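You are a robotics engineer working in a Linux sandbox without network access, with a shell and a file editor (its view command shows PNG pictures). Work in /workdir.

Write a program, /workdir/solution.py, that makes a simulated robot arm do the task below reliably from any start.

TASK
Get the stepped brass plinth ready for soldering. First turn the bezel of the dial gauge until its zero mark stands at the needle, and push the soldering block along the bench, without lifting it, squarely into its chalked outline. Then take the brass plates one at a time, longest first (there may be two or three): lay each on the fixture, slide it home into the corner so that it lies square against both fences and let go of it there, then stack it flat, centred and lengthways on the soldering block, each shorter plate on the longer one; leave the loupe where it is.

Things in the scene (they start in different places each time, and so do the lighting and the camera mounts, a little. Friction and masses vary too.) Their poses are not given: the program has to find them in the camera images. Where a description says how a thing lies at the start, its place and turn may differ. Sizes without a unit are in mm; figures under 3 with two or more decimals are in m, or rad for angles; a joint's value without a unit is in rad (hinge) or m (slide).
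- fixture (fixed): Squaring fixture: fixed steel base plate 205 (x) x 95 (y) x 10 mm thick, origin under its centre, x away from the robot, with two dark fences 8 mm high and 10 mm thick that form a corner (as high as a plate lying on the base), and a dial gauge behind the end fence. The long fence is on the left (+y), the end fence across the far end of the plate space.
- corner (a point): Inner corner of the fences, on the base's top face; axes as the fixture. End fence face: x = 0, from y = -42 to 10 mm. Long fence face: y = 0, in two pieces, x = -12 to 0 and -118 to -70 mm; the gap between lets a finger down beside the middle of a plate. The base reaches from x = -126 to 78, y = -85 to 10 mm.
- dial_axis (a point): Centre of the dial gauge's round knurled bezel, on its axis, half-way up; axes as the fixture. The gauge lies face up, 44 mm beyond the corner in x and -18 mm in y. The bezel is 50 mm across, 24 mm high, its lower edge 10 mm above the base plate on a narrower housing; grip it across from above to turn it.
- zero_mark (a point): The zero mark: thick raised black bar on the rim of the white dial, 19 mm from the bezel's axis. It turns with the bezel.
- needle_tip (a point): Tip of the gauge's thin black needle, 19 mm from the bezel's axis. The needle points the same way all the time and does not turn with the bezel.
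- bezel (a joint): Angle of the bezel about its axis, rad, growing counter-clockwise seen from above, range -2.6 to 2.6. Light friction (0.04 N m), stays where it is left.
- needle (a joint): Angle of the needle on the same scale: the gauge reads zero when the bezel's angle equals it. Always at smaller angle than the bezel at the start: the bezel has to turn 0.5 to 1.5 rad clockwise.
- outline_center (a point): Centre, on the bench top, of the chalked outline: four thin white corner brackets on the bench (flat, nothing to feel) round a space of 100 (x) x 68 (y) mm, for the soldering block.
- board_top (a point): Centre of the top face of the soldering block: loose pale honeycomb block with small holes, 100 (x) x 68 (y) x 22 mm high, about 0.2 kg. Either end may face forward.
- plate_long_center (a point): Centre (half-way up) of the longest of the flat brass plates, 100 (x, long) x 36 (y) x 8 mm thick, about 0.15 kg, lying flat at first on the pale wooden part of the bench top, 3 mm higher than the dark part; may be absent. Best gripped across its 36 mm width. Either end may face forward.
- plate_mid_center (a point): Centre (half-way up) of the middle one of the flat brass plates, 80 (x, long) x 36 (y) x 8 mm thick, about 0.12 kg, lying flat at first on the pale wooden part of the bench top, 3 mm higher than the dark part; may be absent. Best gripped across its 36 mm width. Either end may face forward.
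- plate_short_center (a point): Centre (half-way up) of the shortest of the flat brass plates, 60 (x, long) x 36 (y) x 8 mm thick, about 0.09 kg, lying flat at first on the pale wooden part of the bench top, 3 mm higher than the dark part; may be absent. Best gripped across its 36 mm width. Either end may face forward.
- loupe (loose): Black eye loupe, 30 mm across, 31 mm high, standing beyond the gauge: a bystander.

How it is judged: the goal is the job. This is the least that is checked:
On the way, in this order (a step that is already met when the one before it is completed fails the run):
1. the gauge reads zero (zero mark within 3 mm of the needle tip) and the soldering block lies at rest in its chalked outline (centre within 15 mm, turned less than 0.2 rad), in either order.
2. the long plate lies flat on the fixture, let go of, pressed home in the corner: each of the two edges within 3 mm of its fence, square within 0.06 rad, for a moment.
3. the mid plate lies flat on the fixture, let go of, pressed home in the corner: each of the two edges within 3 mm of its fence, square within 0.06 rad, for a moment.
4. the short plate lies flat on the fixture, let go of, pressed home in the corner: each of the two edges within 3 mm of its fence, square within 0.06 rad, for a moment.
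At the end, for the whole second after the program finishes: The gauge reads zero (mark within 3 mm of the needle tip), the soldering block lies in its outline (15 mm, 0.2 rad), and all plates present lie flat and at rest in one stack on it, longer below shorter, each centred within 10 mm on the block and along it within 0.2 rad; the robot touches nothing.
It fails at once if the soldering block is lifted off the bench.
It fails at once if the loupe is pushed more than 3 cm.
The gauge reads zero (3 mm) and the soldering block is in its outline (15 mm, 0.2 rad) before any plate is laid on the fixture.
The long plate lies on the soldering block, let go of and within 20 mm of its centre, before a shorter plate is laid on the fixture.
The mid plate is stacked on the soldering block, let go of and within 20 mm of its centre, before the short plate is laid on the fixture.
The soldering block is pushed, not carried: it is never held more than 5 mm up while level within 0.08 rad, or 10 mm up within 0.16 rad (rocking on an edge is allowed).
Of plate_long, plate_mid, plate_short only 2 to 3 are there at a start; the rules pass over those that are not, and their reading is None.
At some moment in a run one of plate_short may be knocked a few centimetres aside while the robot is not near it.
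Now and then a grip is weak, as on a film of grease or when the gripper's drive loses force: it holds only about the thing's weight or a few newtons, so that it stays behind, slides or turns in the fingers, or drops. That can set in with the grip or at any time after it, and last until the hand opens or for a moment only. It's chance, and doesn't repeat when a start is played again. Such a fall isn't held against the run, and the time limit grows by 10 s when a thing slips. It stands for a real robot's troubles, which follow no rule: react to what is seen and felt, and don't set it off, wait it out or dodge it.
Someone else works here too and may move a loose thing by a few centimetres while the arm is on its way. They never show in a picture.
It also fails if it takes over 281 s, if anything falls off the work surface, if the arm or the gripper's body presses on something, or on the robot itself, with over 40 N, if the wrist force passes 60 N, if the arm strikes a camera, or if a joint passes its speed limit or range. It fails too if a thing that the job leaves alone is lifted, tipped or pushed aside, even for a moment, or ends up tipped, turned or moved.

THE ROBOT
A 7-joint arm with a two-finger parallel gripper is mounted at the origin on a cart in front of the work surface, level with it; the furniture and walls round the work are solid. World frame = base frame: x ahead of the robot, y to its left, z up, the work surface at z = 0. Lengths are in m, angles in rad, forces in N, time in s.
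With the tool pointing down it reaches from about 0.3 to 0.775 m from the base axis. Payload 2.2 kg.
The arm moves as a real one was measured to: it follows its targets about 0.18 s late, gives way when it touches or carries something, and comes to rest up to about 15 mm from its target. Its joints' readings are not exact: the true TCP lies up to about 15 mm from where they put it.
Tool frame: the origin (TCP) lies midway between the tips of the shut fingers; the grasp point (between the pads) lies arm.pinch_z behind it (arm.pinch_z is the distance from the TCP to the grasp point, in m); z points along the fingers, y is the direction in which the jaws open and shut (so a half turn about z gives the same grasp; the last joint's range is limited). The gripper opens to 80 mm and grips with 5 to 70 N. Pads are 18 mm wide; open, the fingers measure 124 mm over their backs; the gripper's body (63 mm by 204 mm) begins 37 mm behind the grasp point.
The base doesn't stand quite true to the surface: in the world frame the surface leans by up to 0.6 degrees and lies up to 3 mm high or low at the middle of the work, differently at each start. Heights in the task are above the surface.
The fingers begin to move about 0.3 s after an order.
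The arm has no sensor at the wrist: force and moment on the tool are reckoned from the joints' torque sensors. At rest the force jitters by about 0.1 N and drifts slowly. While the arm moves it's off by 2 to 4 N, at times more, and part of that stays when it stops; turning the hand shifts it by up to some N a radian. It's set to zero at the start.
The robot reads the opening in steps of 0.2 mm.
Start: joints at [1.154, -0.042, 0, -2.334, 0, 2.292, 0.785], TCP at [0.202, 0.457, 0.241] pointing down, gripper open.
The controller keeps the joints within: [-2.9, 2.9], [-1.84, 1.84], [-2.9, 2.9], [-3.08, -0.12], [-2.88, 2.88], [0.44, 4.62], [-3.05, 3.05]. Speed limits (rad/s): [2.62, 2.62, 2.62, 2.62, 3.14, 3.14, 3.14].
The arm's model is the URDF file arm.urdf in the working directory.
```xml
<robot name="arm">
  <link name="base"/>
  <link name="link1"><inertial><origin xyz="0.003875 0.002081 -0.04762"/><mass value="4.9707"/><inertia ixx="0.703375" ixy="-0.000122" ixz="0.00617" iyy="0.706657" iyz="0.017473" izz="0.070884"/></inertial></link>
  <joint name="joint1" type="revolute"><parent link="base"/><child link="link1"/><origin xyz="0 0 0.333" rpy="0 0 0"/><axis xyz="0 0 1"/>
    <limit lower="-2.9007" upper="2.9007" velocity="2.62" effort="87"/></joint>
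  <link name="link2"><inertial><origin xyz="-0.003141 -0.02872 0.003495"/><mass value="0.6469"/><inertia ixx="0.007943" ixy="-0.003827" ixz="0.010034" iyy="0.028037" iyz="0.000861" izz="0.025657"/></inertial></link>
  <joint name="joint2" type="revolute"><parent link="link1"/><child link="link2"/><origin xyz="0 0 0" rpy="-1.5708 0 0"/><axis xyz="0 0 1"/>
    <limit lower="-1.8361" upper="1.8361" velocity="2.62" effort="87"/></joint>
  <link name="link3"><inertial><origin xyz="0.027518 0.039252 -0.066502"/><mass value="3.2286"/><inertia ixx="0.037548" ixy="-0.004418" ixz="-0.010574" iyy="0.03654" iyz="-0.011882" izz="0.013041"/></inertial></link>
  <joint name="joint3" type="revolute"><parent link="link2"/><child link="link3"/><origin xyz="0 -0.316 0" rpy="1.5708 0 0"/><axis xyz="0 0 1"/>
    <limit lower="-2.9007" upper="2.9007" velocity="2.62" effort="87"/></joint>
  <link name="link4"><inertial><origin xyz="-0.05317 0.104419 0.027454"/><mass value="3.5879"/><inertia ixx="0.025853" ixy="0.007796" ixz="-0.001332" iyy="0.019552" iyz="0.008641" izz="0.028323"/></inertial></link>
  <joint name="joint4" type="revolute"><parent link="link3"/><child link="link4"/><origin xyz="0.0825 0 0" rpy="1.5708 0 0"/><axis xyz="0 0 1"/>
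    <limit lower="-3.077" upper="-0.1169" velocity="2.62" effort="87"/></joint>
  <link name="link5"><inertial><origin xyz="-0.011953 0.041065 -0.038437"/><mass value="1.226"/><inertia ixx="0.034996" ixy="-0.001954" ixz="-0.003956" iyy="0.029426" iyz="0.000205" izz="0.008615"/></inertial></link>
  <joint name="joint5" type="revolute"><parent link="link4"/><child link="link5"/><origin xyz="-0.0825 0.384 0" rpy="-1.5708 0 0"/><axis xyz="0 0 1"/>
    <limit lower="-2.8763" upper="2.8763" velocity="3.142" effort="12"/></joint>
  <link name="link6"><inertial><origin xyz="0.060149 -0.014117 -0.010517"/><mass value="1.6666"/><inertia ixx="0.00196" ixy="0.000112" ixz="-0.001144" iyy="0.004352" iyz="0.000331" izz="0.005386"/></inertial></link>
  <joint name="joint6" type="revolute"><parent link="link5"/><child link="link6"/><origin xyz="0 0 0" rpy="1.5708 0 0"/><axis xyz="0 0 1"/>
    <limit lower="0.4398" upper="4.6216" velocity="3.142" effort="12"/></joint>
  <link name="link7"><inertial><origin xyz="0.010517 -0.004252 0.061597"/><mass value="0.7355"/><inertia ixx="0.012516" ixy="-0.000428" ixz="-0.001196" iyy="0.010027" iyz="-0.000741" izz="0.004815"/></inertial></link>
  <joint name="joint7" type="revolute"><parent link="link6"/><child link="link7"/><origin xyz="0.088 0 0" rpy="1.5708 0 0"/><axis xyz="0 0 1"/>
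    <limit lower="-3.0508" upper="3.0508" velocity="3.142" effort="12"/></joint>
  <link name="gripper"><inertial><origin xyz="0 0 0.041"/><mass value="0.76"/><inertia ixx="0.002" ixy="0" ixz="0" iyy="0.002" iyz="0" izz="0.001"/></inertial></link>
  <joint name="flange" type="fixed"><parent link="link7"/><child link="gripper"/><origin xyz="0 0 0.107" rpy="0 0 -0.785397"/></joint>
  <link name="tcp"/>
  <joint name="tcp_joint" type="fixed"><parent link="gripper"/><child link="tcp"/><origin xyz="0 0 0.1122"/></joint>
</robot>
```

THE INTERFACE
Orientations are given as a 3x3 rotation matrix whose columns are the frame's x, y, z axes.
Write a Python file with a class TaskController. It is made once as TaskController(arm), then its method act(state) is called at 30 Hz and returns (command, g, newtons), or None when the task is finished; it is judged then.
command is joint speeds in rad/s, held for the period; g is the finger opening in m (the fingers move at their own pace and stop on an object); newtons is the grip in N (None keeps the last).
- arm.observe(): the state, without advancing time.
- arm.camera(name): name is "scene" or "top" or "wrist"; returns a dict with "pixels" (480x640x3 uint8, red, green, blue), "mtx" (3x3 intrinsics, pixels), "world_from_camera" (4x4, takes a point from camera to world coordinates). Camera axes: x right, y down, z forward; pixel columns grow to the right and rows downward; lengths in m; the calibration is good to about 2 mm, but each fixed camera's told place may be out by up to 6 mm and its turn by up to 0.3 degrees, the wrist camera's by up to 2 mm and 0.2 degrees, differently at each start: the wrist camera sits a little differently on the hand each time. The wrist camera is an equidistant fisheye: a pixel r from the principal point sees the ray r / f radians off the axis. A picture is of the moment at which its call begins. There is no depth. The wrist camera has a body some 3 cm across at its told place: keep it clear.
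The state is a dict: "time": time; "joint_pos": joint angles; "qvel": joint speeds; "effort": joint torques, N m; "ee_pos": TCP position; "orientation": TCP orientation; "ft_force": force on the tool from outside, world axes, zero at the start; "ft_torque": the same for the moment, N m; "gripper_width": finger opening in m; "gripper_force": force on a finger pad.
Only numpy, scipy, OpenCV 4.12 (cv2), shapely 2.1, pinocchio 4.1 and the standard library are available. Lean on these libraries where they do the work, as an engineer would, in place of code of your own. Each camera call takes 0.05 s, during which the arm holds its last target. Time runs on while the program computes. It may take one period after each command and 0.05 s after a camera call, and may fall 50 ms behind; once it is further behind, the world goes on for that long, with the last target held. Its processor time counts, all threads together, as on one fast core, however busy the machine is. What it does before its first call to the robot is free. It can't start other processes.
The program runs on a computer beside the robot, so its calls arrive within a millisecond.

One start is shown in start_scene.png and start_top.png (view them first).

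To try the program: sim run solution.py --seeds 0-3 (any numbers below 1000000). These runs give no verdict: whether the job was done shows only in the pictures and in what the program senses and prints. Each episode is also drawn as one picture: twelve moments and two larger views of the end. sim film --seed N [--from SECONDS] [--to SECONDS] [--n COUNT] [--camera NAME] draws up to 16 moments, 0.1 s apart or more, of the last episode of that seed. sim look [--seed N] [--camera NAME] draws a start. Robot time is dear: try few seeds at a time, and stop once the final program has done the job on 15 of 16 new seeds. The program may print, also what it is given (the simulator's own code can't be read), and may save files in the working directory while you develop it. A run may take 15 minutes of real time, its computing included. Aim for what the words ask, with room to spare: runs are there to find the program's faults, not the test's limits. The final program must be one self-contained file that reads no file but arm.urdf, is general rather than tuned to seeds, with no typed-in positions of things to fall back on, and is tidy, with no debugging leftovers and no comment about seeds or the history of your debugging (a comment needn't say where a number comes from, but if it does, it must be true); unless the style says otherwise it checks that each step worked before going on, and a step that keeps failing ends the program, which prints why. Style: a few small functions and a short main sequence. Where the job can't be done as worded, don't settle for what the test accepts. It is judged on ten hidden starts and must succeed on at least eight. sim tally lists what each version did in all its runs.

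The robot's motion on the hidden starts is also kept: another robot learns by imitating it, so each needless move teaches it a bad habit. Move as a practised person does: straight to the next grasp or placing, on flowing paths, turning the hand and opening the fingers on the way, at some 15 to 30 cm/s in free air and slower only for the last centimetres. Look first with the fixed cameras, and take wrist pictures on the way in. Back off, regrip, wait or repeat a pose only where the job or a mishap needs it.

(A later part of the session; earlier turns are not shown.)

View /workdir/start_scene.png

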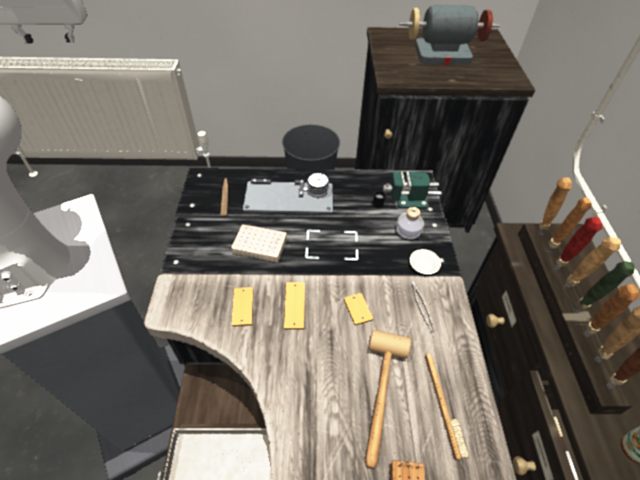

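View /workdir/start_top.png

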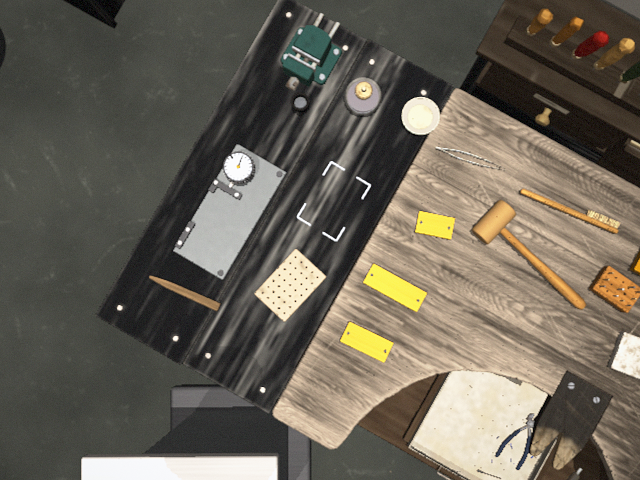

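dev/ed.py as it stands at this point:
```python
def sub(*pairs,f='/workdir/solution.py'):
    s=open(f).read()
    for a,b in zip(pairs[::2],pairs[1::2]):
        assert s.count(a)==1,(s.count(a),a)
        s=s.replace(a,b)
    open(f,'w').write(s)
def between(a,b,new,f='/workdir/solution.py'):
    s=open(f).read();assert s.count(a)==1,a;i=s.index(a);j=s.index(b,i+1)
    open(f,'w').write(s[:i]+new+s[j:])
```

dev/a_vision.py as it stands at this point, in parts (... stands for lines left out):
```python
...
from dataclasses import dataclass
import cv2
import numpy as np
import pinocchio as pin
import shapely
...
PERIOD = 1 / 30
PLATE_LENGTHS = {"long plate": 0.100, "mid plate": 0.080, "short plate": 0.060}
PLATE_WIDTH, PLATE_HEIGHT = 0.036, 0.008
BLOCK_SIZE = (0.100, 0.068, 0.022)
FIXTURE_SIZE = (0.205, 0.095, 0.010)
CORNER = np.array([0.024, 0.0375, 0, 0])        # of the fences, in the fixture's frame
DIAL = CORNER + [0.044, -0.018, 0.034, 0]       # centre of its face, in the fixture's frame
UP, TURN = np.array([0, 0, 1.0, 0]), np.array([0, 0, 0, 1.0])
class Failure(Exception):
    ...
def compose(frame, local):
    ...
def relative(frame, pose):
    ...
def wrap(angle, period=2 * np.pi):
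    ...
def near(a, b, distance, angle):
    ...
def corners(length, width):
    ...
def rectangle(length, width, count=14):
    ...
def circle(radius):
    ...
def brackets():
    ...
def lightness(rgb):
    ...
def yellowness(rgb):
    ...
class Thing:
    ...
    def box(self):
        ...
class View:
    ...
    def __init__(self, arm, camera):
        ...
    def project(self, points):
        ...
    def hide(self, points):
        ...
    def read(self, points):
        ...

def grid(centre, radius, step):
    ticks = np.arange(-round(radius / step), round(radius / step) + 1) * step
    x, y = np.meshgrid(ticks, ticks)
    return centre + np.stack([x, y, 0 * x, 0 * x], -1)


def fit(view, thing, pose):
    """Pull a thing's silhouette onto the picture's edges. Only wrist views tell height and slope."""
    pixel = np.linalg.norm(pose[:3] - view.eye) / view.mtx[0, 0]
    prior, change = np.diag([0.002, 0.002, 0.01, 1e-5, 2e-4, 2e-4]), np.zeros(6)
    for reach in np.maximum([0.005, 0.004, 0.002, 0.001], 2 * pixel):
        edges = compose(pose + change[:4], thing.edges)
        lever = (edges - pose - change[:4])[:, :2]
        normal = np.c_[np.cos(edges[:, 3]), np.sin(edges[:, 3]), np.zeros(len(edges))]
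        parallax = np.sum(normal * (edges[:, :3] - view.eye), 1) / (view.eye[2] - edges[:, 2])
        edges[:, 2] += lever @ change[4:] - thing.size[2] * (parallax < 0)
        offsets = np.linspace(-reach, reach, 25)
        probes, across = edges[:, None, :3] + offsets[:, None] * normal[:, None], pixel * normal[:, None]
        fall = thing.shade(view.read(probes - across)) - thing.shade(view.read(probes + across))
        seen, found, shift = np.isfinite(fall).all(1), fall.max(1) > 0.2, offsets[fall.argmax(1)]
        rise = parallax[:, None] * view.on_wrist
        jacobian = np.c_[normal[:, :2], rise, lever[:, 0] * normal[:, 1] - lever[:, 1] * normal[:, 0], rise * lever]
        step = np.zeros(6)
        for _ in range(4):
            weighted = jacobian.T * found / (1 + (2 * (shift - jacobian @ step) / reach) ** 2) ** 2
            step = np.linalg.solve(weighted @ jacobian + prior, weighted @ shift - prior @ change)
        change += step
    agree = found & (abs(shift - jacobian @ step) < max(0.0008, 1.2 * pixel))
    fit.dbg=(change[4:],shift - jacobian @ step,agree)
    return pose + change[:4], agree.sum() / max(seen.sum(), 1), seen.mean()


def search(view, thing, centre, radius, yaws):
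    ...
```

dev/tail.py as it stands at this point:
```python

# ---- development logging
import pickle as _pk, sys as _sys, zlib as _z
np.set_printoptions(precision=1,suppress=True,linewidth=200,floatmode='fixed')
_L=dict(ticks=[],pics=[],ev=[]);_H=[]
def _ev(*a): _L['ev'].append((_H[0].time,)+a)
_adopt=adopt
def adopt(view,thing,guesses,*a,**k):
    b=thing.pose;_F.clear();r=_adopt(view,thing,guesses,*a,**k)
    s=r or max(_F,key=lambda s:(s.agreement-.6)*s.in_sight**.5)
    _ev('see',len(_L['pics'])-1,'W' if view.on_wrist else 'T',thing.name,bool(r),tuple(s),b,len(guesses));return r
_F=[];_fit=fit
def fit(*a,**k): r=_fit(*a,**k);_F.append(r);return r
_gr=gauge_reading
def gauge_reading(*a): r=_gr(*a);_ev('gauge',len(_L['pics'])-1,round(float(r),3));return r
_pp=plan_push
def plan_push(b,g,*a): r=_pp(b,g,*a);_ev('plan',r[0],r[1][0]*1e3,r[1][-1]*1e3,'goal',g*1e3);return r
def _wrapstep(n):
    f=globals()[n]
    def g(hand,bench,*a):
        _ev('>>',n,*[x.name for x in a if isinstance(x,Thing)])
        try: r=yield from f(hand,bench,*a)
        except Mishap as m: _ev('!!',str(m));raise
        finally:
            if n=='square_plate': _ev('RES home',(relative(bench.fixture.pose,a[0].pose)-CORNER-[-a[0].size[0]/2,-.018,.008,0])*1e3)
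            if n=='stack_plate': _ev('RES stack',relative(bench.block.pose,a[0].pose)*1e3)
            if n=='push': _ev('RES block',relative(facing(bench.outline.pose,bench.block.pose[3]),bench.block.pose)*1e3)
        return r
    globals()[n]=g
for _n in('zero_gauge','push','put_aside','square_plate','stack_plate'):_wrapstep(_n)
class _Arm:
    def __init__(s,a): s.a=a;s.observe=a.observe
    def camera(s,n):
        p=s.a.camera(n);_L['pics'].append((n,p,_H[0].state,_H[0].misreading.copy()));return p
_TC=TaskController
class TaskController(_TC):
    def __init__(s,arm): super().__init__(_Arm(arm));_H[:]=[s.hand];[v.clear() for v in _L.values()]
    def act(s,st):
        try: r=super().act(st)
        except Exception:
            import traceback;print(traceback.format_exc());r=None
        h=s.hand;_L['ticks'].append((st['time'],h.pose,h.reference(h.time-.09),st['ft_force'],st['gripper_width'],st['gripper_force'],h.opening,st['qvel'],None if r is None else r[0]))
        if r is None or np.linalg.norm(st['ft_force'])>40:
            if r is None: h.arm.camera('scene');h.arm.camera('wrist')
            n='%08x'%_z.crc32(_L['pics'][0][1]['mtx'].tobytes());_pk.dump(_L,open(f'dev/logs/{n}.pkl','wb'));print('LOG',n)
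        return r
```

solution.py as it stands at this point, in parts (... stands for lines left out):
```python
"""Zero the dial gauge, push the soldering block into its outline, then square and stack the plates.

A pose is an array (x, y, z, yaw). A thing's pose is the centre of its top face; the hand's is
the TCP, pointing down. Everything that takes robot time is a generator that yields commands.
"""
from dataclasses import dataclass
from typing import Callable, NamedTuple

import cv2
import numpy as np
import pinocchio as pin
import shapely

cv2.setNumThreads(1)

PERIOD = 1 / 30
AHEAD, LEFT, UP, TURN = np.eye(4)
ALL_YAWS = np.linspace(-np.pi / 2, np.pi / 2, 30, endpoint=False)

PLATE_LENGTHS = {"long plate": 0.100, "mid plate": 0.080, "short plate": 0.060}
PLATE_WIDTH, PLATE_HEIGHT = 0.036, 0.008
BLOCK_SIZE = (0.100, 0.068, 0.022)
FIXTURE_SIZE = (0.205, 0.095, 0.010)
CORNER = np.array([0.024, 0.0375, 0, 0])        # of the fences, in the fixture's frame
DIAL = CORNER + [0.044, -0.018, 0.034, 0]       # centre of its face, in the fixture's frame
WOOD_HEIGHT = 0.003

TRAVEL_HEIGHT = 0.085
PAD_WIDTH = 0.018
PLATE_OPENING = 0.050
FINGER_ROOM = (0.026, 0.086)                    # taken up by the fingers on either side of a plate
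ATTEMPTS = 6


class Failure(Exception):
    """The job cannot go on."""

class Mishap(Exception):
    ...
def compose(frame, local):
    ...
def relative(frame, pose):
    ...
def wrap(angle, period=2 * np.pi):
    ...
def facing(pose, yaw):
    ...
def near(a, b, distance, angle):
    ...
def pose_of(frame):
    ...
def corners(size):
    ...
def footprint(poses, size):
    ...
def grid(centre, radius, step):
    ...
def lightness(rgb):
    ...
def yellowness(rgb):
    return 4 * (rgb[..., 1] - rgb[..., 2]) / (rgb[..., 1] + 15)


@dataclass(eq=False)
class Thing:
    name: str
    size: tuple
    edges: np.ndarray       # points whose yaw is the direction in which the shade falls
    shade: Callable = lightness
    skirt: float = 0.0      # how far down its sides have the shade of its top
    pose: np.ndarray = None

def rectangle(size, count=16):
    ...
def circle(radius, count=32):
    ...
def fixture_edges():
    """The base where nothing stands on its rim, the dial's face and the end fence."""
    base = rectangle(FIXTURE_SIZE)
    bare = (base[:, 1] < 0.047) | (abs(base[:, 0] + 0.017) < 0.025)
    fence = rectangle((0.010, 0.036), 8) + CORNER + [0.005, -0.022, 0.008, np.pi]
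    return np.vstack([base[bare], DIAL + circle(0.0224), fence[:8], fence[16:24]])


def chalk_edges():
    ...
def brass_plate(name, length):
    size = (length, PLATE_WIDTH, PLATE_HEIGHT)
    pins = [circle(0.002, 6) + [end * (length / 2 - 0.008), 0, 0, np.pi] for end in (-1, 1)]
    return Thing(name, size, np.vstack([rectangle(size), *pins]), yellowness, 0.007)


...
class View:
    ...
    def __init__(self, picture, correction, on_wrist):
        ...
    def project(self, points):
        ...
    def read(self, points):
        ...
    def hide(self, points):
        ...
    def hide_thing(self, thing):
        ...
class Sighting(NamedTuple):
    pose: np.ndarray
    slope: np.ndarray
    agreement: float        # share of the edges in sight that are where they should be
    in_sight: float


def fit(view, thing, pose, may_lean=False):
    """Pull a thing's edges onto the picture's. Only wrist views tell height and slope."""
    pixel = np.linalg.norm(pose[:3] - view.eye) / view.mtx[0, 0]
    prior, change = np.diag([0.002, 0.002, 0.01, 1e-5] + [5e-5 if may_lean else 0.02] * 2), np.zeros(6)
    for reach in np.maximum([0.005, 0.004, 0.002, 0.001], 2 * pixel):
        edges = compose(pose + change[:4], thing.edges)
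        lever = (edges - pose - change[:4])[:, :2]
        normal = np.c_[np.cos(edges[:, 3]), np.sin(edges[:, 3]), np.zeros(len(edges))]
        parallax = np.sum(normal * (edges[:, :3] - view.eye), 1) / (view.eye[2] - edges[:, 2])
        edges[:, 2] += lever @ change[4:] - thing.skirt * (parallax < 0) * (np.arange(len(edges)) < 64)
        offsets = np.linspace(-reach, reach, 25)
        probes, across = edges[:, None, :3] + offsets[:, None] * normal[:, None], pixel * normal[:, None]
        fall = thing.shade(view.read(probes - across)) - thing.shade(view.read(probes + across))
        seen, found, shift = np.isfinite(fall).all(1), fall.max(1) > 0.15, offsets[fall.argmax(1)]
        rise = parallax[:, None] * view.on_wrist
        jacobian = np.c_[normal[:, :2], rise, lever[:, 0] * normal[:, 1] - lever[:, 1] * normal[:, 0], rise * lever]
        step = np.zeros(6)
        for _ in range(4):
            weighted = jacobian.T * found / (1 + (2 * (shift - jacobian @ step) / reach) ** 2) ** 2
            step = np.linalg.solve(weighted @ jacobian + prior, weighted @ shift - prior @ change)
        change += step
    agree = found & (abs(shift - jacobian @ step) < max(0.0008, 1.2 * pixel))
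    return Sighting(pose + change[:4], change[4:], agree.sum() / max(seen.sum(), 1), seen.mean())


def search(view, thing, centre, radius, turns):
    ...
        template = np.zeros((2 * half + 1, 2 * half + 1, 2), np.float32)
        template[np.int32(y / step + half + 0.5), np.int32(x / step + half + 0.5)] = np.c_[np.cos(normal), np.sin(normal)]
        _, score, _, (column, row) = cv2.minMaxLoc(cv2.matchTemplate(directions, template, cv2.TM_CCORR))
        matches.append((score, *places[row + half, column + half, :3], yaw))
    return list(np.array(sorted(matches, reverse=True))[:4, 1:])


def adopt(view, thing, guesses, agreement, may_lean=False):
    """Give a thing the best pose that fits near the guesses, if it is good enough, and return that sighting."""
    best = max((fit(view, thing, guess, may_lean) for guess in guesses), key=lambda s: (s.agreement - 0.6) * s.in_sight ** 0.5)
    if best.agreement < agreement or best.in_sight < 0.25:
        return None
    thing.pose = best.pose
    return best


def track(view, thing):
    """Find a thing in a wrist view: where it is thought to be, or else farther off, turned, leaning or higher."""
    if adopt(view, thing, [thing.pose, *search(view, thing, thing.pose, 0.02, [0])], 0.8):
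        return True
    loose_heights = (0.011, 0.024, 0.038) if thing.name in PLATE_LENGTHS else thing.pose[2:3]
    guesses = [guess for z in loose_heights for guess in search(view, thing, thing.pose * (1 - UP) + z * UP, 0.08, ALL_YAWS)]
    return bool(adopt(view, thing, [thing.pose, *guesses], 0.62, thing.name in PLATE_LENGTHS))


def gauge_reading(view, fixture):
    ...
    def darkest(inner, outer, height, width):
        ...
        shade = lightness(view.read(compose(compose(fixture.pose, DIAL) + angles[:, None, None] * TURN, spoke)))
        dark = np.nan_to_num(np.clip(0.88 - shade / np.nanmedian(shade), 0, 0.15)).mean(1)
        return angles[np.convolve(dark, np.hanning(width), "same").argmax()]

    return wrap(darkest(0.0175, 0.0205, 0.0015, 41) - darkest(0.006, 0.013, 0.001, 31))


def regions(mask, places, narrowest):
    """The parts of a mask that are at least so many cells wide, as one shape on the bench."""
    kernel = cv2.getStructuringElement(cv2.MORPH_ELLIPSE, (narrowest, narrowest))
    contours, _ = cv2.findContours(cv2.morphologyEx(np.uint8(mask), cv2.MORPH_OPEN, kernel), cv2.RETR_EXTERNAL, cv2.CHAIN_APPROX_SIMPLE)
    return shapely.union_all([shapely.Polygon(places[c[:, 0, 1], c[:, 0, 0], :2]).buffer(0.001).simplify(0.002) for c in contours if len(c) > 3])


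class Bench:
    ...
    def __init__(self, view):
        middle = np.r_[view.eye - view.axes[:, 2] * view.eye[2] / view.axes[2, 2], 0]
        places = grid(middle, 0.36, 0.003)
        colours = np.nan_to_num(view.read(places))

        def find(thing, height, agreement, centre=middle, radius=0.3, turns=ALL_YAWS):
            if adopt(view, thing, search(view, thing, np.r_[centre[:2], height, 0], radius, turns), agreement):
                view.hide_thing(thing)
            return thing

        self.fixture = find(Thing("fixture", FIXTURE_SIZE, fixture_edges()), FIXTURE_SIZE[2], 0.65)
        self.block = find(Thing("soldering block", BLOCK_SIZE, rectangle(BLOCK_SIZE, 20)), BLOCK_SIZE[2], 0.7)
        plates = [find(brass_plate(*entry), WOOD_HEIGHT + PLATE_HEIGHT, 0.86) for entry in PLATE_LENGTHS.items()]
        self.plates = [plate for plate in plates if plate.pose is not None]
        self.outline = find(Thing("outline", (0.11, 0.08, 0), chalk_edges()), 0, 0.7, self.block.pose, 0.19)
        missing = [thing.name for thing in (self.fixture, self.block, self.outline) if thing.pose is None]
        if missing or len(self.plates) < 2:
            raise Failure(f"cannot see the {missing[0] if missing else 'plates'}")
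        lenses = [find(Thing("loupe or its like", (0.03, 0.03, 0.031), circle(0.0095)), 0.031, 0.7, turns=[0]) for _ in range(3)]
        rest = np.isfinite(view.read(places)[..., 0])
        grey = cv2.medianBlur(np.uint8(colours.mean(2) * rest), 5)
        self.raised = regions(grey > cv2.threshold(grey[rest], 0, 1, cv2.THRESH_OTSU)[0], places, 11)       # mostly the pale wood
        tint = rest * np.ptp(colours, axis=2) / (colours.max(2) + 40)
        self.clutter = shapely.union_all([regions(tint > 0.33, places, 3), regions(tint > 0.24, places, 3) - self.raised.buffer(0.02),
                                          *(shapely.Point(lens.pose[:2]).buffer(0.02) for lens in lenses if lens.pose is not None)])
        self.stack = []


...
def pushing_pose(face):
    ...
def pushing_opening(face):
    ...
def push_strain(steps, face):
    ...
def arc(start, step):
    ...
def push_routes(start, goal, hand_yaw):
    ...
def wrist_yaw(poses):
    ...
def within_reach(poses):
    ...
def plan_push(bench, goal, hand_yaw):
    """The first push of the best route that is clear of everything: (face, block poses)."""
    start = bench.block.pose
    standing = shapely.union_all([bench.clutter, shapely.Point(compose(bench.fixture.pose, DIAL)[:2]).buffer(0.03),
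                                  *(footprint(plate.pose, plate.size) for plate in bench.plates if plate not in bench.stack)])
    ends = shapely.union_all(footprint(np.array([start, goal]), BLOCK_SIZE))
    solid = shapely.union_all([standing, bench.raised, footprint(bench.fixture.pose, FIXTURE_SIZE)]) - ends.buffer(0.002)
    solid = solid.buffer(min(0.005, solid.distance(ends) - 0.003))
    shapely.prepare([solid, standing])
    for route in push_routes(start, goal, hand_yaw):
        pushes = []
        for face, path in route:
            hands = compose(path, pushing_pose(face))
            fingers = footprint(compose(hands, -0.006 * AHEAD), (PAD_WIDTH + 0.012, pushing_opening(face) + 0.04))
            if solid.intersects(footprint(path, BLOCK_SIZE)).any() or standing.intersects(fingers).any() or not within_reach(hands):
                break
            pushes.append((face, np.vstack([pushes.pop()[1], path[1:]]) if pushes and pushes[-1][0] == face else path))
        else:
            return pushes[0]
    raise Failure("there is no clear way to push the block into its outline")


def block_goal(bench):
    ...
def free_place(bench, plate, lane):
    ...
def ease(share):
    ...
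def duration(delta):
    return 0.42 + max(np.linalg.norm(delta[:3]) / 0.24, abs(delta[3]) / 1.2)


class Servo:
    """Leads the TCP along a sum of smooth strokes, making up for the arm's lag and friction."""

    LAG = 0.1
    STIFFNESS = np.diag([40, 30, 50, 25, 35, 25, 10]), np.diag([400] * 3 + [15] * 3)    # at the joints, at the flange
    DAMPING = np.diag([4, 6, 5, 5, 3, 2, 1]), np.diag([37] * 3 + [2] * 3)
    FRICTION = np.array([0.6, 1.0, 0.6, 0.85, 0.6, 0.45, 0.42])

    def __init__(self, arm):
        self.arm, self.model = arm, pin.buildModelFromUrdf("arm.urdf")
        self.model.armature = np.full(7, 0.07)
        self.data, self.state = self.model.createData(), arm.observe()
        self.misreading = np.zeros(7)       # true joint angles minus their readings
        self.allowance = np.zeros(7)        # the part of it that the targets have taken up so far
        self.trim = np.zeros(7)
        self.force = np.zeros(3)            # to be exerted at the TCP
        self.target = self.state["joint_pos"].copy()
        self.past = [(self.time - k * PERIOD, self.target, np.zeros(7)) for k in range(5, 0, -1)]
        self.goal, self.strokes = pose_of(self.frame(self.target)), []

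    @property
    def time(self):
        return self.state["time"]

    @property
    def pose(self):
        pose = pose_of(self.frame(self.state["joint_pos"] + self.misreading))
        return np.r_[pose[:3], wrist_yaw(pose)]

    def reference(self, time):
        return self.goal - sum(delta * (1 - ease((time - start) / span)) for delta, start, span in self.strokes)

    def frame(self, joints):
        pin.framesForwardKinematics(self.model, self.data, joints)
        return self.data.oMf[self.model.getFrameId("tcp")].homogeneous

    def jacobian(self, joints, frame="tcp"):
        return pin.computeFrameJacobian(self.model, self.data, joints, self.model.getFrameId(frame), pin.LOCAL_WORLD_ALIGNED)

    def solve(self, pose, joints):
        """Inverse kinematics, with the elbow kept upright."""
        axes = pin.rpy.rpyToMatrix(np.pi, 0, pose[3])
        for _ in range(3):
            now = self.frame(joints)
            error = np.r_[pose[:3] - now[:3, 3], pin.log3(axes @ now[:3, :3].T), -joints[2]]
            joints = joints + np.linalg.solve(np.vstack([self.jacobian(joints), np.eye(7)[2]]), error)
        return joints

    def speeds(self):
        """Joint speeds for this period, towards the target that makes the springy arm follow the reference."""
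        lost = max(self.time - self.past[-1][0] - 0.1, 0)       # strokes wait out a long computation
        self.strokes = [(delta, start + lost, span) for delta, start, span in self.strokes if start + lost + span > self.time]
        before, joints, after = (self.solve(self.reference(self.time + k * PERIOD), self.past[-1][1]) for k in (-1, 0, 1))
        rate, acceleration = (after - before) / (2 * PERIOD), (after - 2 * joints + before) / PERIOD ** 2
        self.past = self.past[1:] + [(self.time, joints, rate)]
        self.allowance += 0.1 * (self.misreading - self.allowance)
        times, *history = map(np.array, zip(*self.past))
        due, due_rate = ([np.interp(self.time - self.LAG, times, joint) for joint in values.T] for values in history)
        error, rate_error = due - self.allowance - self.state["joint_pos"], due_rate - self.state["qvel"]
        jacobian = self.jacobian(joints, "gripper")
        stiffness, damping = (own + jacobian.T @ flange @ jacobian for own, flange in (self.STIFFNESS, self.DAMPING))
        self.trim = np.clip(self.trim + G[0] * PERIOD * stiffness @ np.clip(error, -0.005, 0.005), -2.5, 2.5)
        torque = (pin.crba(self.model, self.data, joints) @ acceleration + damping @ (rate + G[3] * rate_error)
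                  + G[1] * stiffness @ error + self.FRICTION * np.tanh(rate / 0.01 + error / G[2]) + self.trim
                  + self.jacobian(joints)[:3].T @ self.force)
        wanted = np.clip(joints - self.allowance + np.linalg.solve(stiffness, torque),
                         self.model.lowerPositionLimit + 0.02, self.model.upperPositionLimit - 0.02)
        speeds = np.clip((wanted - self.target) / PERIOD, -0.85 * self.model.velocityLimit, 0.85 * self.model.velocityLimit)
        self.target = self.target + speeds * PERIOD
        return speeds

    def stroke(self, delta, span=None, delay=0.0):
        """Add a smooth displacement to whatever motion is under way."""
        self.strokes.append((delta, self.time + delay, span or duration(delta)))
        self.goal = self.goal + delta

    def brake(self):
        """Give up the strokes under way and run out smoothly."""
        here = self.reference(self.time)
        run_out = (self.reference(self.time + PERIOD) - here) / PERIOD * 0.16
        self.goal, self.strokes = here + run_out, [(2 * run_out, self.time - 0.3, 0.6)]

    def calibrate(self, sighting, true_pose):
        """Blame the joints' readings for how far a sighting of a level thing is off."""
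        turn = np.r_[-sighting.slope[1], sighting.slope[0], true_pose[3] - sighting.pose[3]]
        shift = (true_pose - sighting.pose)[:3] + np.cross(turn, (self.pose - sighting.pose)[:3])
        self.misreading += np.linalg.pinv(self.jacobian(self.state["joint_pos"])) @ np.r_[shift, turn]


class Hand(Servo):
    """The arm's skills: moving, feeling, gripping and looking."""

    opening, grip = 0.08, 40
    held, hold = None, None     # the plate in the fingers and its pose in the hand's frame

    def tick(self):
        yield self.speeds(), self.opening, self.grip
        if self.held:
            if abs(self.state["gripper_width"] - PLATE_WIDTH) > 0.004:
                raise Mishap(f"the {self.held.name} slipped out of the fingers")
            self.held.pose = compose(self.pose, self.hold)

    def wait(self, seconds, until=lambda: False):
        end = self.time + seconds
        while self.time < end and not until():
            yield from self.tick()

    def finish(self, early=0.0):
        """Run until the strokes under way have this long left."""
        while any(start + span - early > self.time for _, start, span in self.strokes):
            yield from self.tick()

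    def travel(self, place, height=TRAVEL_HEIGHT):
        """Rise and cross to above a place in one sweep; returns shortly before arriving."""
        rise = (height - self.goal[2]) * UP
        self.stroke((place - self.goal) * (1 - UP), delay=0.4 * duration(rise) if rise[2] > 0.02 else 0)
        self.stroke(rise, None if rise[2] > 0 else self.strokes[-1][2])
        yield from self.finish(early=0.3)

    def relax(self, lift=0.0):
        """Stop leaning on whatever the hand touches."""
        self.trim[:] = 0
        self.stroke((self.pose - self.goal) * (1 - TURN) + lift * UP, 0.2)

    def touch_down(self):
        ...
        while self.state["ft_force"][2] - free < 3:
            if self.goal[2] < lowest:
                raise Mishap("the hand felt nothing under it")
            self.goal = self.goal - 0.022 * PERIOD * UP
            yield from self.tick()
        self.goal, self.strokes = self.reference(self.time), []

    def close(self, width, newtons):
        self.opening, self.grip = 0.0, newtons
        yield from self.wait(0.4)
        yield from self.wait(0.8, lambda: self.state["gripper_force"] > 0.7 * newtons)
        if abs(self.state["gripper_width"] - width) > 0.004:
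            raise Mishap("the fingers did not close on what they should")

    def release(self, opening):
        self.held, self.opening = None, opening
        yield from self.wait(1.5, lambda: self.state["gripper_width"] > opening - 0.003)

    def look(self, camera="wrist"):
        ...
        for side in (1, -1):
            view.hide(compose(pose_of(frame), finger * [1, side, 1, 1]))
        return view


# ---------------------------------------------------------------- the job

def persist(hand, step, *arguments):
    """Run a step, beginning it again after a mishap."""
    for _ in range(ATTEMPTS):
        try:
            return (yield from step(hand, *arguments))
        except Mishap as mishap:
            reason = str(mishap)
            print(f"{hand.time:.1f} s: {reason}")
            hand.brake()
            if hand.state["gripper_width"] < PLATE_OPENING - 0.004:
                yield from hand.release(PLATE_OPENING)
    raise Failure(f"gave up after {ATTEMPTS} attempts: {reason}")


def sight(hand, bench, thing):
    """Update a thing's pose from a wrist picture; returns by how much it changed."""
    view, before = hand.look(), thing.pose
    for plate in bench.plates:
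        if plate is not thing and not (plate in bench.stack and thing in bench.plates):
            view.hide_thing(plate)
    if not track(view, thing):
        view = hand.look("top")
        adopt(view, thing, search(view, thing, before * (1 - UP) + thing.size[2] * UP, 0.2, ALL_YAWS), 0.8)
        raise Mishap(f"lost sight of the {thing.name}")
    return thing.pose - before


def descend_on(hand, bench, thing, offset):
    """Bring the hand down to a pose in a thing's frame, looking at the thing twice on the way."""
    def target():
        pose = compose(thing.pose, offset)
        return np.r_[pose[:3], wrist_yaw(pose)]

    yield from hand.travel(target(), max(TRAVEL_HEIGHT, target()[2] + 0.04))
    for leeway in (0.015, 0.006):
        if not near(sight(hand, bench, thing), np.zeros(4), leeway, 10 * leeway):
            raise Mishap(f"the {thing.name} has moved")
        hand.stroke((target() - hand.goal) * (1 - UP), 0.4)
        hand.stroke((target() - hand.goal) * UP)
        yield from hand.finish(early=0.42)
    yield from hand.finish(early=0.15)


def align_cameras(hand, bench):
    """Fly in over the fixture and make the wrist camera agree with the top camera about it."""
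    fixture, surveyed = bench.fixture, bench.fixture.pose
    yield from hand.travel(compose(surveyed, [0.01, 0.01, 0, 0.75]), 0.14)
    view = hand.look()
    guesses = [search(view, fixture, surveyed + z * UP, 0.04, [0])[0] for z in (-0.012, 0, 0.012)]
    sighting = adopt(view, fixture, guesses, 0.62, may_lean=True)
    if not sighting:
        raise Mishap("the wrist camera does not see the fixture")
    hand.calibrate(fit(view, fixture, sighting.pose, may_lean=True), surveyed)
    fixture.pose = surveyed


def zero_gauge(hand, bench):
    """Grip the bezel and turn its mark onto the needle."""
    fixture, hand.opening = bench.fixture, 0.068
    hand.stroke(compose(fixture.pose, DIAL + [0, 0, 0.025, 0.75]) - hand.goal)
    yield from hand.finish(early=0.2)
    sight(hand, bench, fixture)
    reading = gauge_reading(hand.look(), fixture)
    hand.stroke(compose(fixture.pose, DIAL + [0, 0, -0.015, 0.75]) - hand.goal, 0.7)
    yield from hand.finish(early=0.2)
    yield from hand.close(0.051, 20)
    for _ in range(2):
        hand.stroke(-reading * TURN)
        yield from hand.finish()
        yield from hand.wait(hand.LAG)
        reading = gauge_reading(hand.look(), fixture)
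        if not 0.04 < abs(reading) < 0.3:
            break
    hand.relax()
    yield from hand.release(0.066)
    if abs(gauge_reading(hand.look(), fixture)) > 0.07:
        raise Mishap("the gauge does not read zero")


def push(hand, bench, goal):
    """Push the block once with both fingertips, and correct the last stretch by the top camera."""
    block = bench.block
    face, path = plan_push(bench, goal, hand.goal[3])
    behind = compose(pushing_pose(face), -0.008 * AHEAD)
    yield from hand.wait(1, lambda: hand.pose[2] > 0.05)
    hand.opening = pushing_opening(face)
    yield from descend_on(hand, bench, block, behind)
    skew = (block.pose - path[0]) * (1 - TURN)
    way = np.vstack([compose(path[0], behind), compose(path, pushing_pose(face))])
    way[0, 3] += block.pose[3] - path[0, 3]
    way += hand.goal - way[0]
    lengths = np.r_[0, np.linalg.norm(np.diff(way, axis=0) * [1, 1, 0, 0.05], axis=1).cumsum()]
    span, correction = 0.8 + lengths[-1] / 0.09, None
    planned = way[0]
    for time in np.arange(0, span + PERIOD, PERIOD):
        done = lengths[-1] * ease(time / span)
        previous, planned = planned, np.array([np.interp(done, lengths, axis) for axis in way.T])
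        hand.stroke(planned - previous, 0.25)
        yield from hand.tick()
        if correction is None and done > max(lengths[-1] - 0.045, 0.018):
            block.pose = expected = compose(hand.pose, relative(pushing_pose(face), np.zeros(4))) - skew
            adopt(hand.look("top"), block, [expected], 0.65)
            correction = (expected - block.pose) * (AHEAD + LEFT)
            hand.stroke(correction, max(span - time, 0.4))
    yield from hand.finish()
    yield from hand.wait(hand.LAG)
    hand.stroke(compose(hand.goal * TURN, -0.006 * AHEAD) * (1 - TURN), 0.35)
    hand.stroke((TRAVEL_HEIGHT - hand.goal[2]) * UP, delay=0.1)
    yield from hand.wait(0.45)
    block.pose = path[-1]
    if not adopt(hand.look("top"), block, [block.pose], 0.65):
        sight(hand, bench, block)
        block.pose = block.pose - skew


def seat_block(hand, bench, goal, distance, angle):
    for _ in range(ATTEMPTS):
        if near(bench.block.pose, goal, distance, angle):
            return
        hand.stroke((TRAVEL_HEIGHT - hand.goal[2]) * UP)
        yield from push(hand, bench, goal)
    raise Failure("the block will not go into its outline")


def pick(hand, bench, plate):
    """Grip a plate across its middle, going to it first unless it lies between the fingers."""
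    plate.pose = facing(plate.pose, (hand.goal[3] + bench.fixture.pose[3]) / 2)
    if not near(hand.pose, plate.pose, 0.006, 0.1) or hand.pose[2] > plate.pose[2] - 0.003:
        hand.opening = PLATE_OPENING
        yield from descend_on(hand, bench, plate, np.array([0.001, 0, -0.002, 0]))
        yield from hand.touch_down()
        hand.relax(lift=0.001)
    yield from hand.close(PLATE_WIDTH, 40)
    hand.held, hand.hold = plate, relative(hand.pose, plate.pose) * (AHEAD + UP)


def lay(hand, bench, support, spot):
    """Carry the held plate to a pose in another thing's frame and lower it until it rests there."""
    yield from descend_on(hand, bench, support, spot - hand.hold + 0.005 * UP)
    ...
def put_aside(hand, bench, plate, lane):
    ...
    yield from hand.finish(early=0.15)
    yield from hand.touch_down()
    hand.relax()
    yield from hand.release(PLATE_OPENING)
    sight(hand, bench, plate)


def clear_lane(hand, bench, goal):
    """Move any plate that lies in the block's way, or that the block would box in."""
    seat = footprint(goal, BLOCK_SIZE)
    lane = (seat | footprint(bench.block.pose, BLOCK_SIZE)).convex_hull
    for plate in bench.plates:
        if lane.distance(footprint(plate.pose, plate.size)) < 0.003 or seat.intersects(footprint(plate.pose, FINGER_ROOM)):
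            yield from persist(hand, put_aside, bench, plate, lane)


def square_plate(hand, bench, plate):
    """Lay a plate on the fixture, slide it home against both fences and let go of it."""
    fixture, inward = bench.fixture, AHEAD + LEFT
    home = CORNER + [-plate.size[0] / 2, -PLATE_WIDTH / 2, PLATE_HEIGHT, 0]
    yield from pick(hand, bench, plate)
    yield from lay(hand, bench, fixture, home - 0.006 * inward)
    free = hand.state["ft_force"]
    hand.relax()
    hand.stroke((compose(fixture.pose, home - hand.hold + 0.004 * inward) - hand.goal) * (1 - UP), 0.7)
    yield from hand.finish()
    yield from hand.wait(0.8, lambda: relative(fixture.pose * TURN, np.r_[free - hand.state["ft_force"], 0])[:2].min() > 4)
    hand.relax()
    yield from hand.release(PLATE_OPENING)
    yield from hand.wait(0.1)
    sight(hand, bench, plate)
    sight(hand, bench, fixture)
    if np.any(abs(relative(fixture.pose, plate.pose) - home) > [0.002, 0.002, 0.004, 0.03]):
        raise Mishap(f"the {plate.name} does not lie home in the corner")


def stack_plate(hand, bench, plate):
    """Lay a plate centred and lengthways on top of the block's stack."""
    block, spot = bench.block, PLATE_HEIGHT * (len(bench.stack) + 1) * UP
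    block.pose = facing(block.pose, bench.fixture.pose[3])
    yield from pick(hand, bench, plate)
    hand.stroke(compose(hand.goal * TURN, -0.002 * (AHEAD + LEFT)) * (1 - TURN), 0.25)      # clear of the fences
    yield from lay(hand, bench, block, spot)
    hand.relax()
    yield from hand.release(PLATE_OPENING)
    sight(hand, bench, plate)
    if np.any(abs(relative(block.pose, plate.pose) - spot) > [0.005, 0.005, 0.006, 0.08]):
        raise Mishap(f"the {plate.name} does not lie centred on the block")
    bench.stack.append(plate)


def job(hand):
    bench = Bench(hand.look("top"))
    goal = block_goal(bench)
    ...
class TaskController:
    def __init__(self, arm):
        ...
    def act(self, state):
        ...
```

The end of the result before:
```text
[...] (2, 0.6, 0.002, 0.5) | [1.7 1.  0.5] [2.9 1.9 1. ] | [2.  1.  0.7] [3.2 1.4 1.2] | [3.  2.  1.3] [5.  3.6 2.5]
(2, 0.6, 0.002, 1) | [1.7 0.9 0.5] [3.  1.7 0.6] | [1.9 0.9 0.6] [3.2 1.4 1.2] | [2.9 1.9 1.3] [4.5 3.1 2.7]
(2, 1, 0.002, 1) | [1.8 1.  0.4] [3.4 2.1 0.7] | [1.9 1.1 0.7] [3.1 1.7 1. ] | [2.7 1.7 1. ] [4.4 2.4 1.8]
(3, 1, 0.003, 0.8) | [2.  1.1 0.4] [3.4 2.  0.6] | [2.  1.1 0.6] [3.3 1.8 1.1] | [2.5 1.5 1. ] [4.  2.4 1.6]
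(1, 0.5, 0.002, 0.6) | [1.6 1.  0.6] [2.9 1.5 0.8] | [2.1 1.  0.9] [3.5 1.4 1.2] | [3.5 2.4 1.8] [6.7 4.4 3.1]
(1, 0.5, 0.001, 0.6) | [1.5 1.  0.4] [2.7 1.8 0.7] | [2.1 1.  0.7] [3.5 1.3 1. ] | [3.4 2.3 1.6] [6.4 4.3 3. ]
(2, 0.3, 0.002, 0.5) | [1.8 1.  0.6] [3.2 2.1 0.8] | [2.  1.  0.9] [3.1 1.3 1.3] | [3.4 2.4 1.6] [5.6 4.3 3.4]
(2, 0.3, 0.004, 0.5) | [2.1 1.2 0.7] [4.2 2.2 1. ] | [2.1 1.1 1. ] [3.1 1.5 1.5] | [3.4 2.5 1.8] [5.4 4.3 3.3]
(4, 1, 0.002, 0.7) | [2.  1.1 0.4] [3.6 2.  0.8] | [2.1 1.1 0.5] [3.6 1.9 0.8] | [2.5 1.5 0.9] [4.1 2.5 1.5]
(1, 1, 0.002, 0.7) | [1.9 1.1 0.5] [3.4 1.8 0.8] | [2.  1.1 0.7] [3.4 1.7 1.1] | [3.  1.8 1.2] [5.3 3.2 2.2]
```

```bash
cd /workdir/dev && python3 - <<'E'
from ed import *
sub('G[0] *','2.5 *','G[3] *','0.8 *','G[1] *','0.8 *','/ G[2]','/ 0.002',
'return 0.42 + max(np.linalg.norm(delta[:3]) / 0.24','return 0.5 + max(np.linalg.norm(delta[:3]) / 0.24',
'    pose: np.ndarray = None\n','    may_lean: bool = False\n    pose: np.ndarray = None\n',
'yellowness, 0.007)','yellowness, np.r_[np.full(64, 0.007), np.zeros(12)], True)',
'    skirt: float = 0.0      # how far down its sides have the shade of its top','    skirt: np.ndarray = 0   # how far below each edge the side still has the shade of the top',
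' * (np.arange(len(edges)) < 64)','',
'def fit(view, thing, pose, may_lean=False):','def fit(view, thing, pose):','5e-5 if may_lean','5e-5 if thing.may_lean',
'agreement, may_lean=False):','agreement):','fit(view, thing, guess, may_lean)','fit(view, thing, guess)',
'from dataclasses import dataclass','from dataclasses import dataclass, replace',
'        self.stack = []','        self.dial = Thing("dial", (0.05, 0.05, 0.024), circle(DIAL_RADIUS), pose=compose(self.fixture.pose, DIAL))\n        self.stack = []',
'DIAL + circle(0.0224)','DIAL + circle(DIAL_RADIUS)','WOOD_HEIGHT = 0.003','DIAL_RADIUS = 0.0224\nWOOD_HEIGHT = 0.003',
'shapely.Point(compose(bench.fixture.pose, DIAL)[:2])','shapely.Point(bench.dial.pose[:2])')
between('def track(','def regions(','''def track(view, thing, agreement=0.7):
    """Find a thing close to where it is thought to be."""
    return adopt(view, thing, [thing.pose, *search(view, thing, thing.pose, 0.02, [0])], agreement)


def rediscover(view, thing, radius):
    """Find a thing that was moved or has fallen. A plate may also lie on the fixture or on the block."""
    heights = (0.011, 0.024, 0.038) if thing.may_lean else thing.pose[2:3]
    guesses = [guess for z in heights for guess in search(view, thing, thing.pose * (1 - UP) + z * UP, radius, ALL_YAWS)]
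    return adopt(view, thing, guesses, 0.7)


def gauge_reading(view, dial):
    """Angle by which the zero mark stands counter-clockwise of the needle."""
    if not track(view, dial):
        raise Mishap("lost sight of the dial")
    angles = np.linspace(-np.pi, np.pi, 720, endpoint=False)

    def darkest(inner, outer, height, width):
        spoke = np.outer(np.linspace(inner, outer, 12), AHEAD) + height * UP
        shade = lightness(view.read(compose(dial.pose + angles[:, None, None] * TURN, spoke)))
        dark = np.nan_to_num(np.clip(0.85 - shade / np.nanmedian(shade), 0, 0.15)).mean(1)
        return angles[gaussian_filter1d(dark, width, mode="wrap").argmax()]

    return wrap(darkest(0.0175, 0.0205, 0.0015, 9) - darkest(0.006, 0.013, 0.001, 7))


''')
sub('import shapely\n','import shapely\nfrom scipy.ndimage import gaussian_filter1d\n')
between('    opening, grip = 0.08, 40','    def wait(','''    opening, grip = 0.08, 40
    held, hold = None, np.zeros(4)      # the plate in the fingers and its pose in the hand's frame
    usual_lift = 0.0                    # running mean of the upward force on the hand

    def tick(self):
        yield self.speeds(), self.opening, self.grip
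        self.usual_lift += 0.04 * (self.state["ft_force"][2] - self.usual_lift)
        if self.held and self.state["gripper_width"] < PLATE_WIDTH - 0.004:
            lost, self.held = self.held, None
            raise Mishap(f"the {lost.name} slipped out of the fingers")
        if self.held:
            self.held.pose = compose(self.pose, self.hold)

''')
between('    def relax(','    def close(','''    def press(self, force):
        """Lean on something with a force that builds up and is then let off."""
        for share in np.r_[np.linspace(0, 1, 9), np.ones(8)]:
            self.force[:2] = share * force[:2]
            yield from self.tick()
        self.force[:] = 0

    def relax(self, lift=0.0):
        """Stop straining against whatever the hand touches."""
        self.trim[:] = 0
        self.stroke((self.pose - self.goal) * (1 - TURN) + lift * UP, 0.3)

    def touch_down(self, lift=0.0):
        """Let a descent run out slowly until the fingers, or what they hold, meet something."""
        lowest = self.goal[2] - 0.02
        while self.state["ft_force"][2] - self.usual_lift < 2.5:
            if self.goal[2] < lowest:
                raise Mishap("the hand felt nothing under it")
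            self.stroke(-0.014 * PERIOD * UP, 3 * PERIOD)
            yield from self.tick()
        self.stroke((self.pose[2] + lift - self.goal[2]) * UP, 0.3)

''')
sub('def relax(self, lift=0.0)','def relax(self)','(1 - TURN) + lift * UP, 0.3','(1 - TURN), 0.3',
'self.held, self.opening = None, opening','self.held, self.hold, self.force, self.opening = None, np.zeros(4), np.zeros(3), opening')
between('def persist(','def clear_lane(','''def persist(hand, step, *arguments):
    """Run a step, beginning it again after a mishap."""
    for _ in range(ATTEMPTS):
        try:
            return (yield from step(hand, *arguments))
        except Mishap as mishap:
            reason = str(mishap)
            print(f"{hand.time:.1f} s: {reason}")
            hand.brake()
            if not hand.held and not hand.opening:
                yield from hand.release(max(PLATE_OPENING, hand.state["gripper_width"] + 0.014))
    raise Failure(f"gave up after {ATTEMPTS} attempts: {reason}")


def sight(hand, bench, thing):
    """Update a thing's pose, and how the plate in the fingers is held, from a wrist picture."""
    view = hand.look()
    if hand.held and track(view, hand.held):
        hand.hold = relative(hand.pose, hand.held.pose) * (1 - TURN)
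    for plate in bench.plates:
        if plate is not thing and not (plate in bench.stack and thing in bench.plates):
            view.hide_thing(plate)
    if not track(view, thing):
        found = rediscover(view, thing, 0.08) or rediscover(hand.look("top"), thing, 0.25)
        raise Mishap(f"the {thing.name} is not where it was" if found else f"lost sight of the {thing.name}")


def descend_on(hand, bench, thing, offset):
    """Bring the hand, or the plate in it, down to a pose in a thing's frame, looking twice on the way."""
    def target():
        pose = compose(thing.pose, offset - hand.hold)
        return np.r_[pose[:3], wrist_yaw(pose)]

    yield from hand.travel(target(), max(TRAVEL_HEIGHT, target()[2] + 0.04))
    for leeway in (0.02, 0.006):
        sight(hand, bench, thing)
        if not near(target(), hand.goal, leeway, 10 * leeway):
            raise Mishap(f"the {thing.name} is not where it was")
        hand.stroke((target() - hand.goal) * (1 - UP), 0.45)
        hand.stroke((target() - hand.goal) * UP)
        yield from hand.finish(early=0.45)
    yield from hand.finish(early=0.12)


def align_cameras(hand, bench):
    """Fly in over the fixture and make the wrist camera agree with the top camera about it."""
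    surveyed, fixture = bench.fixture.pose, replace(bench.fixture, may_lean=True)
    hand.opening = BEZEL_OPENING
    yield from hand.travel(compose(surveyed, [0.01, 0.01, 0, BEZEL_GRIP[3]]), 0.14)
    view = hand.look()
    if not adopt(view, fixture, [search(view, fixture, surveyed + z * UP, 0.04, [0])[0] for z in (-0.012, 0, 0.012)], 0.62):
        raise Mishap("the wrist camera does not see the fixture")
    hand.calibrate(fit(view, fixture, fixture.pose), surveyed)


def zero_gauge(hand, bench):
    """Grip the bezel and turn its mark onto the needle."""
    dial = bench.dial
    if hand.goal[2] > dial.pose[2]:
        hand.stroke(compose(dial.pose, BEZEL_GRIP + 0.045 * UP) - hand.goal)
        yield from hand.finish(early=0.3)
    reading = gauge_reading(hand.look(), dial)
    hand.stroke(compose(dial.pose, BEZEL_GRIP) - hand.goal)
    yield from hand.finish(early=0.2)
    yield from hand.close(dial.size[0], 20)
    for _ in range(2):
        hand.stroke(-reading * TURN)
        yield from hand.finish()
        reading = gauge_reading(hand.look(), dial)
        if not 0.05 < abs(reading) < 0.3:
            break
    hand.relax()
    yield from hand.release(BEZEL_OPENING)
    if abs(gauge_reading(hand.look(), dial)) > 0.08:
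        raise Mishap("the gauge does not read zero")


def push(hand, bench, goal):
    """Push the block once, with both fingertips on one face so that it follows the hand's turning."""
    block = bench.block
    face, path = plan_push(bench, goal, hand.goal[3])
    hand.opening = pushing_opening(face)
    yield from descend_on(hand, bench, block, compose(pushing_pose(face), -0.008 * AHEAD))
    path += np.linspace(block.pose - path[0], (block.pose - path[0]) * UP, len(path))
    way = np.vstack([hand.goal, compose(path, pushing_pose(face))])
    way[:, 3] = np.unwrap(way[:, 3])
    yield from hand.follow(way, 0.09)
    hand.stroke(compose(hand.goal, -0.006 * AHEAD) - hand.goal, 0.35)
    yield from hand.wait(hand.LAG)
    for plate in bench.stack:
        plate.pose = compose(path[-1], relative(block.pose, plate.pose))
    block.pose = path[-1]
    sight(hand, bench, block)


def seat_block(hand, bench, goal, distance, angle):
    for _ in range(ATTEMPTS):
        if near(bench.block.pose, goal, distance, angle):
            return
        yield from push(hand, bench, goal)
    raise Failure("the block will not go into its outline")


def pick(hand, bench, plate):
    """Grip a plate across its middle, going to it first unless it lies between the fingers."""
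    if hand.held is plate:
        return
    if not near(hand.pose, plate.pose, 0.007, 0.15) or hand.pose[2] > plate.pose[2] - 0.002:
        plate.pose = facing(plate.pose, (hand.goal[3] + bench.fixture.pose[3]) / 2)
        hand.opening = PLATE_OPENING
        yield from descend_on(hand, bench, plate, -0.003 * UP)
        yield from hand.touch_down(lift=0.002)
    yield from hand.close(PLATE_WIDTH, 40)
    hand.held, hand.hold, hand.force[2] = plate, relative(hand.pose, plate.pose) * (AHEAD + UP), 15 * plate.size[0]


def lay(hand, bench, support, spot):
    """Carry the held plate to a pose in another thing's frame and lower it until it rests there."""
    yield from descend_on(hand, bench, support, spot + 0.004 * UP)
    yield from hand.touch_down(lift=0.0005)


def put_aside(hand, bench, plate, lane):
    yield from pick(hand, bench, plate)
    place = compose(free_place(bench, plate, lane), 0.008 * UP - hand.hold)
    yield from hand.travel(place, 0.06)
    hand.stroke(place - hand.goal)
    yield from hand.finish(early=0.12)
    yield from hand.touch_down()
    yield from hand.release(PLATE_OPENING)
    sight(hand, bench, plate)


''')
between('def square_plate(','def job(','''def square_plate(hand, bench, plate):
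    """Lay a plate on the fixture, slide it home against both fences and let go of it."""
    fixture, inward = bench.fixture, AHEAD + LEFT
    home = CORNER + [-plate.size[0] / 2, -PLATE_WIDTH / 2, PLATE_HEIGHT, 0]
    yield from pick(hand, bench, plate)
    if np.any(abs(relative(fixture.pose, plate.pose) - home) > [0.01, 0.01, 0.003, 0.15]):
        yield from lay(hand, bench, fixture, home - 0.006 * inward)
    hand.stroke((compose(fixture.pose, home - hand.hold + 0.002 * inward) - hand.goal) * (1 - UP), 0.7)
    yield from hand.finish(early=0.2)
    yield from hand.press(compose(fixture.pose * TURN, 6 * inward))
    hand.relax()
    yield from hand.release(PLATE_OPENING)
    sight(hand, bench, plate)
    sight(hand, bench, fixture)
    if np.any(abs(relative(fixture.pose, plate.pose) - home) > [0.002, 0.002, 0.004, 0.03]):
        raise Mishap(f"the {plate.name} does not lie home in the corner")


def stack_plate(hand, bench, plate):
    """Lay a plate centred and lengthways on top of the block's stack."""
    block, spot = bench.block, PLATE_HEIGHT * (len(bench.stack) + 1) * UP
    block.pose = facing(block.pose, bench.fixture.pose[3])
    yield from pick(hand, bench, plate)
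    hand.stroke(compose(hand.goal, -0.002 * (AHEAD + LEFT)) - hand.goal, 0.3)      # clear of the fences
    yield from lay(hand, bench, block, spot)
    yield from hand.release(PLATE_OPENING)
    adopt(hand.look(), plate, [plate.pose], 0.5)
    if np.any(abs(relative(block.pose, plate.pose) - spot) > [0.005, 0.005, 0.006, 0.08]):
        raise Mishap(f"the {plate.name} does not lie centred on the block")
    bench.stack.append(plate)


''')
sub('    def press(','''    def follow(self, way, speed):
        """Move through a row of poses without stopping."""
        lengths = np.r_[0, np.linalg.norm(np.diff(way, axis=0) * [1, 1, 1, 0.05], axis=1).cumsum()]
        marks = lengths[-1] * ease(np.linspace(0, 1, int((0.7 + lengths[-1] / speed) / PERIOD)))
        for step in np.diff([np.interp(marks, lengths, axis) for axis in way.T]).T:
            self.stroke(step, 0.3)
            yield from self.tick()
        yield from self.finish(early=0.1)

    def press(''','PLATE_OPENING = 0.050\n','PLATE_OPENING, BEZEL_OPENING = 0.050, 0.068\nBEZEL_GRIP = np.array([0, 0, -0.015, 0.75])     # the hand in the dial\'s frame, wound up for a clockwise turn\n',
'''    def travel(self, place, height=TRAVEL_HEIGHT):
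        """Rise and cross to above a place in one sweep; returns shortly before arriving."""''','''    def travel(self, place, height, opening=None):
        """Rise and cross to above a place in one sweep, setting the fingers on the way; returns shortly before arriving."""''',
'''self.strokes[-1][2])
''','''self.strokes[-1][2])
        yield from self.wait(0.25)
        self.opening = opening or self.opening
''',
'def descend_on(hand, bench, thing, offset):','def descend_on(hand, bench, thing, offset, opening=None):','target()[2] + 0.04))','target()[2] + 0.04), opening)',
'    hand.opening = pushing_opening(face)\n','','-0.008 * AHEAD))','-0.008 * AHEAD), pushing_opening(face))',
'        hand.opening = PLATE_OPENING\n','','-0.003 * UP)','-0.003 * UP, PLATE_OPENING)','    hand.opening = BEZEL_OPENING\n','','BEZEL_GRIP[3]]), 0.14)','BEZEL_GRIP[3]]), 0.14, BEZEL_OPENING)',
'''            lost, self.held = self.held, None
''','''            lost, self.held = self.held, None
            lost.pose[2] = min(lost.pose[2], WOOD_HEIGHT + PLATE_HEIGHT)
''')
sub('h.time-.09','h.time-.1',f='tail.py')
E
cd ..; cat > dev/lib.py <<'E'
import sys,pickle;sys.path.insert(0,'/workdir')
from solution import *
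np.set_printoptions(precision=1,suppress=True,linewidth=200,floatmode='fixed')
def load(s): return pickle.load(open(f'/workdir/dev/logs/s{s}.pkl','rb'))
def view(L,i):
    n,p,st,dq=L['pics'][i]
    class A:
        observe=staticmethod(lambda:st);camera=staticmethod(lambda n:p)
    h=Hand(A);h.misreading=dq;return h.look(n)
E
python3 -c "
import sys;sys.path.insert(0,'dev')
from lib import *
L=load(1);b=Bench(view(L,0))
for i in range(2,12): print(i,round(gauge_reading(view(L,i),b.dial),3),b.dial.pose*1e3)"
```

```text
2 1.1 [ 627.0  -59.1   44.2 -388.5]
3 1.091 [ 626.7  -59.0   44.2 -388.5]
4 -0.148 [ 629.2  -56.0   45.5 -388.5]
5 -0.148 [ 629.3  -56.0   45.6 -388.5]
6 -0.026 [ 626.9  -58.7   44.6 -388.5]
Traceback (most recent call last):
  File "<string>", line 5, in <module>
    for i in range(2,12): print(i,round(gauge_reading(view(L,i),b.dial),3),b.dial.pose*1e3)
                                        ~~~~~~~~~~~~~^^^^^^^^^^^^^^^^^^
  File "/workdir/solution.py", line 239, in gauge_reading
    raise Mishap("lost sight of the dial")
solution.Mishap: lost sight of the dial
```

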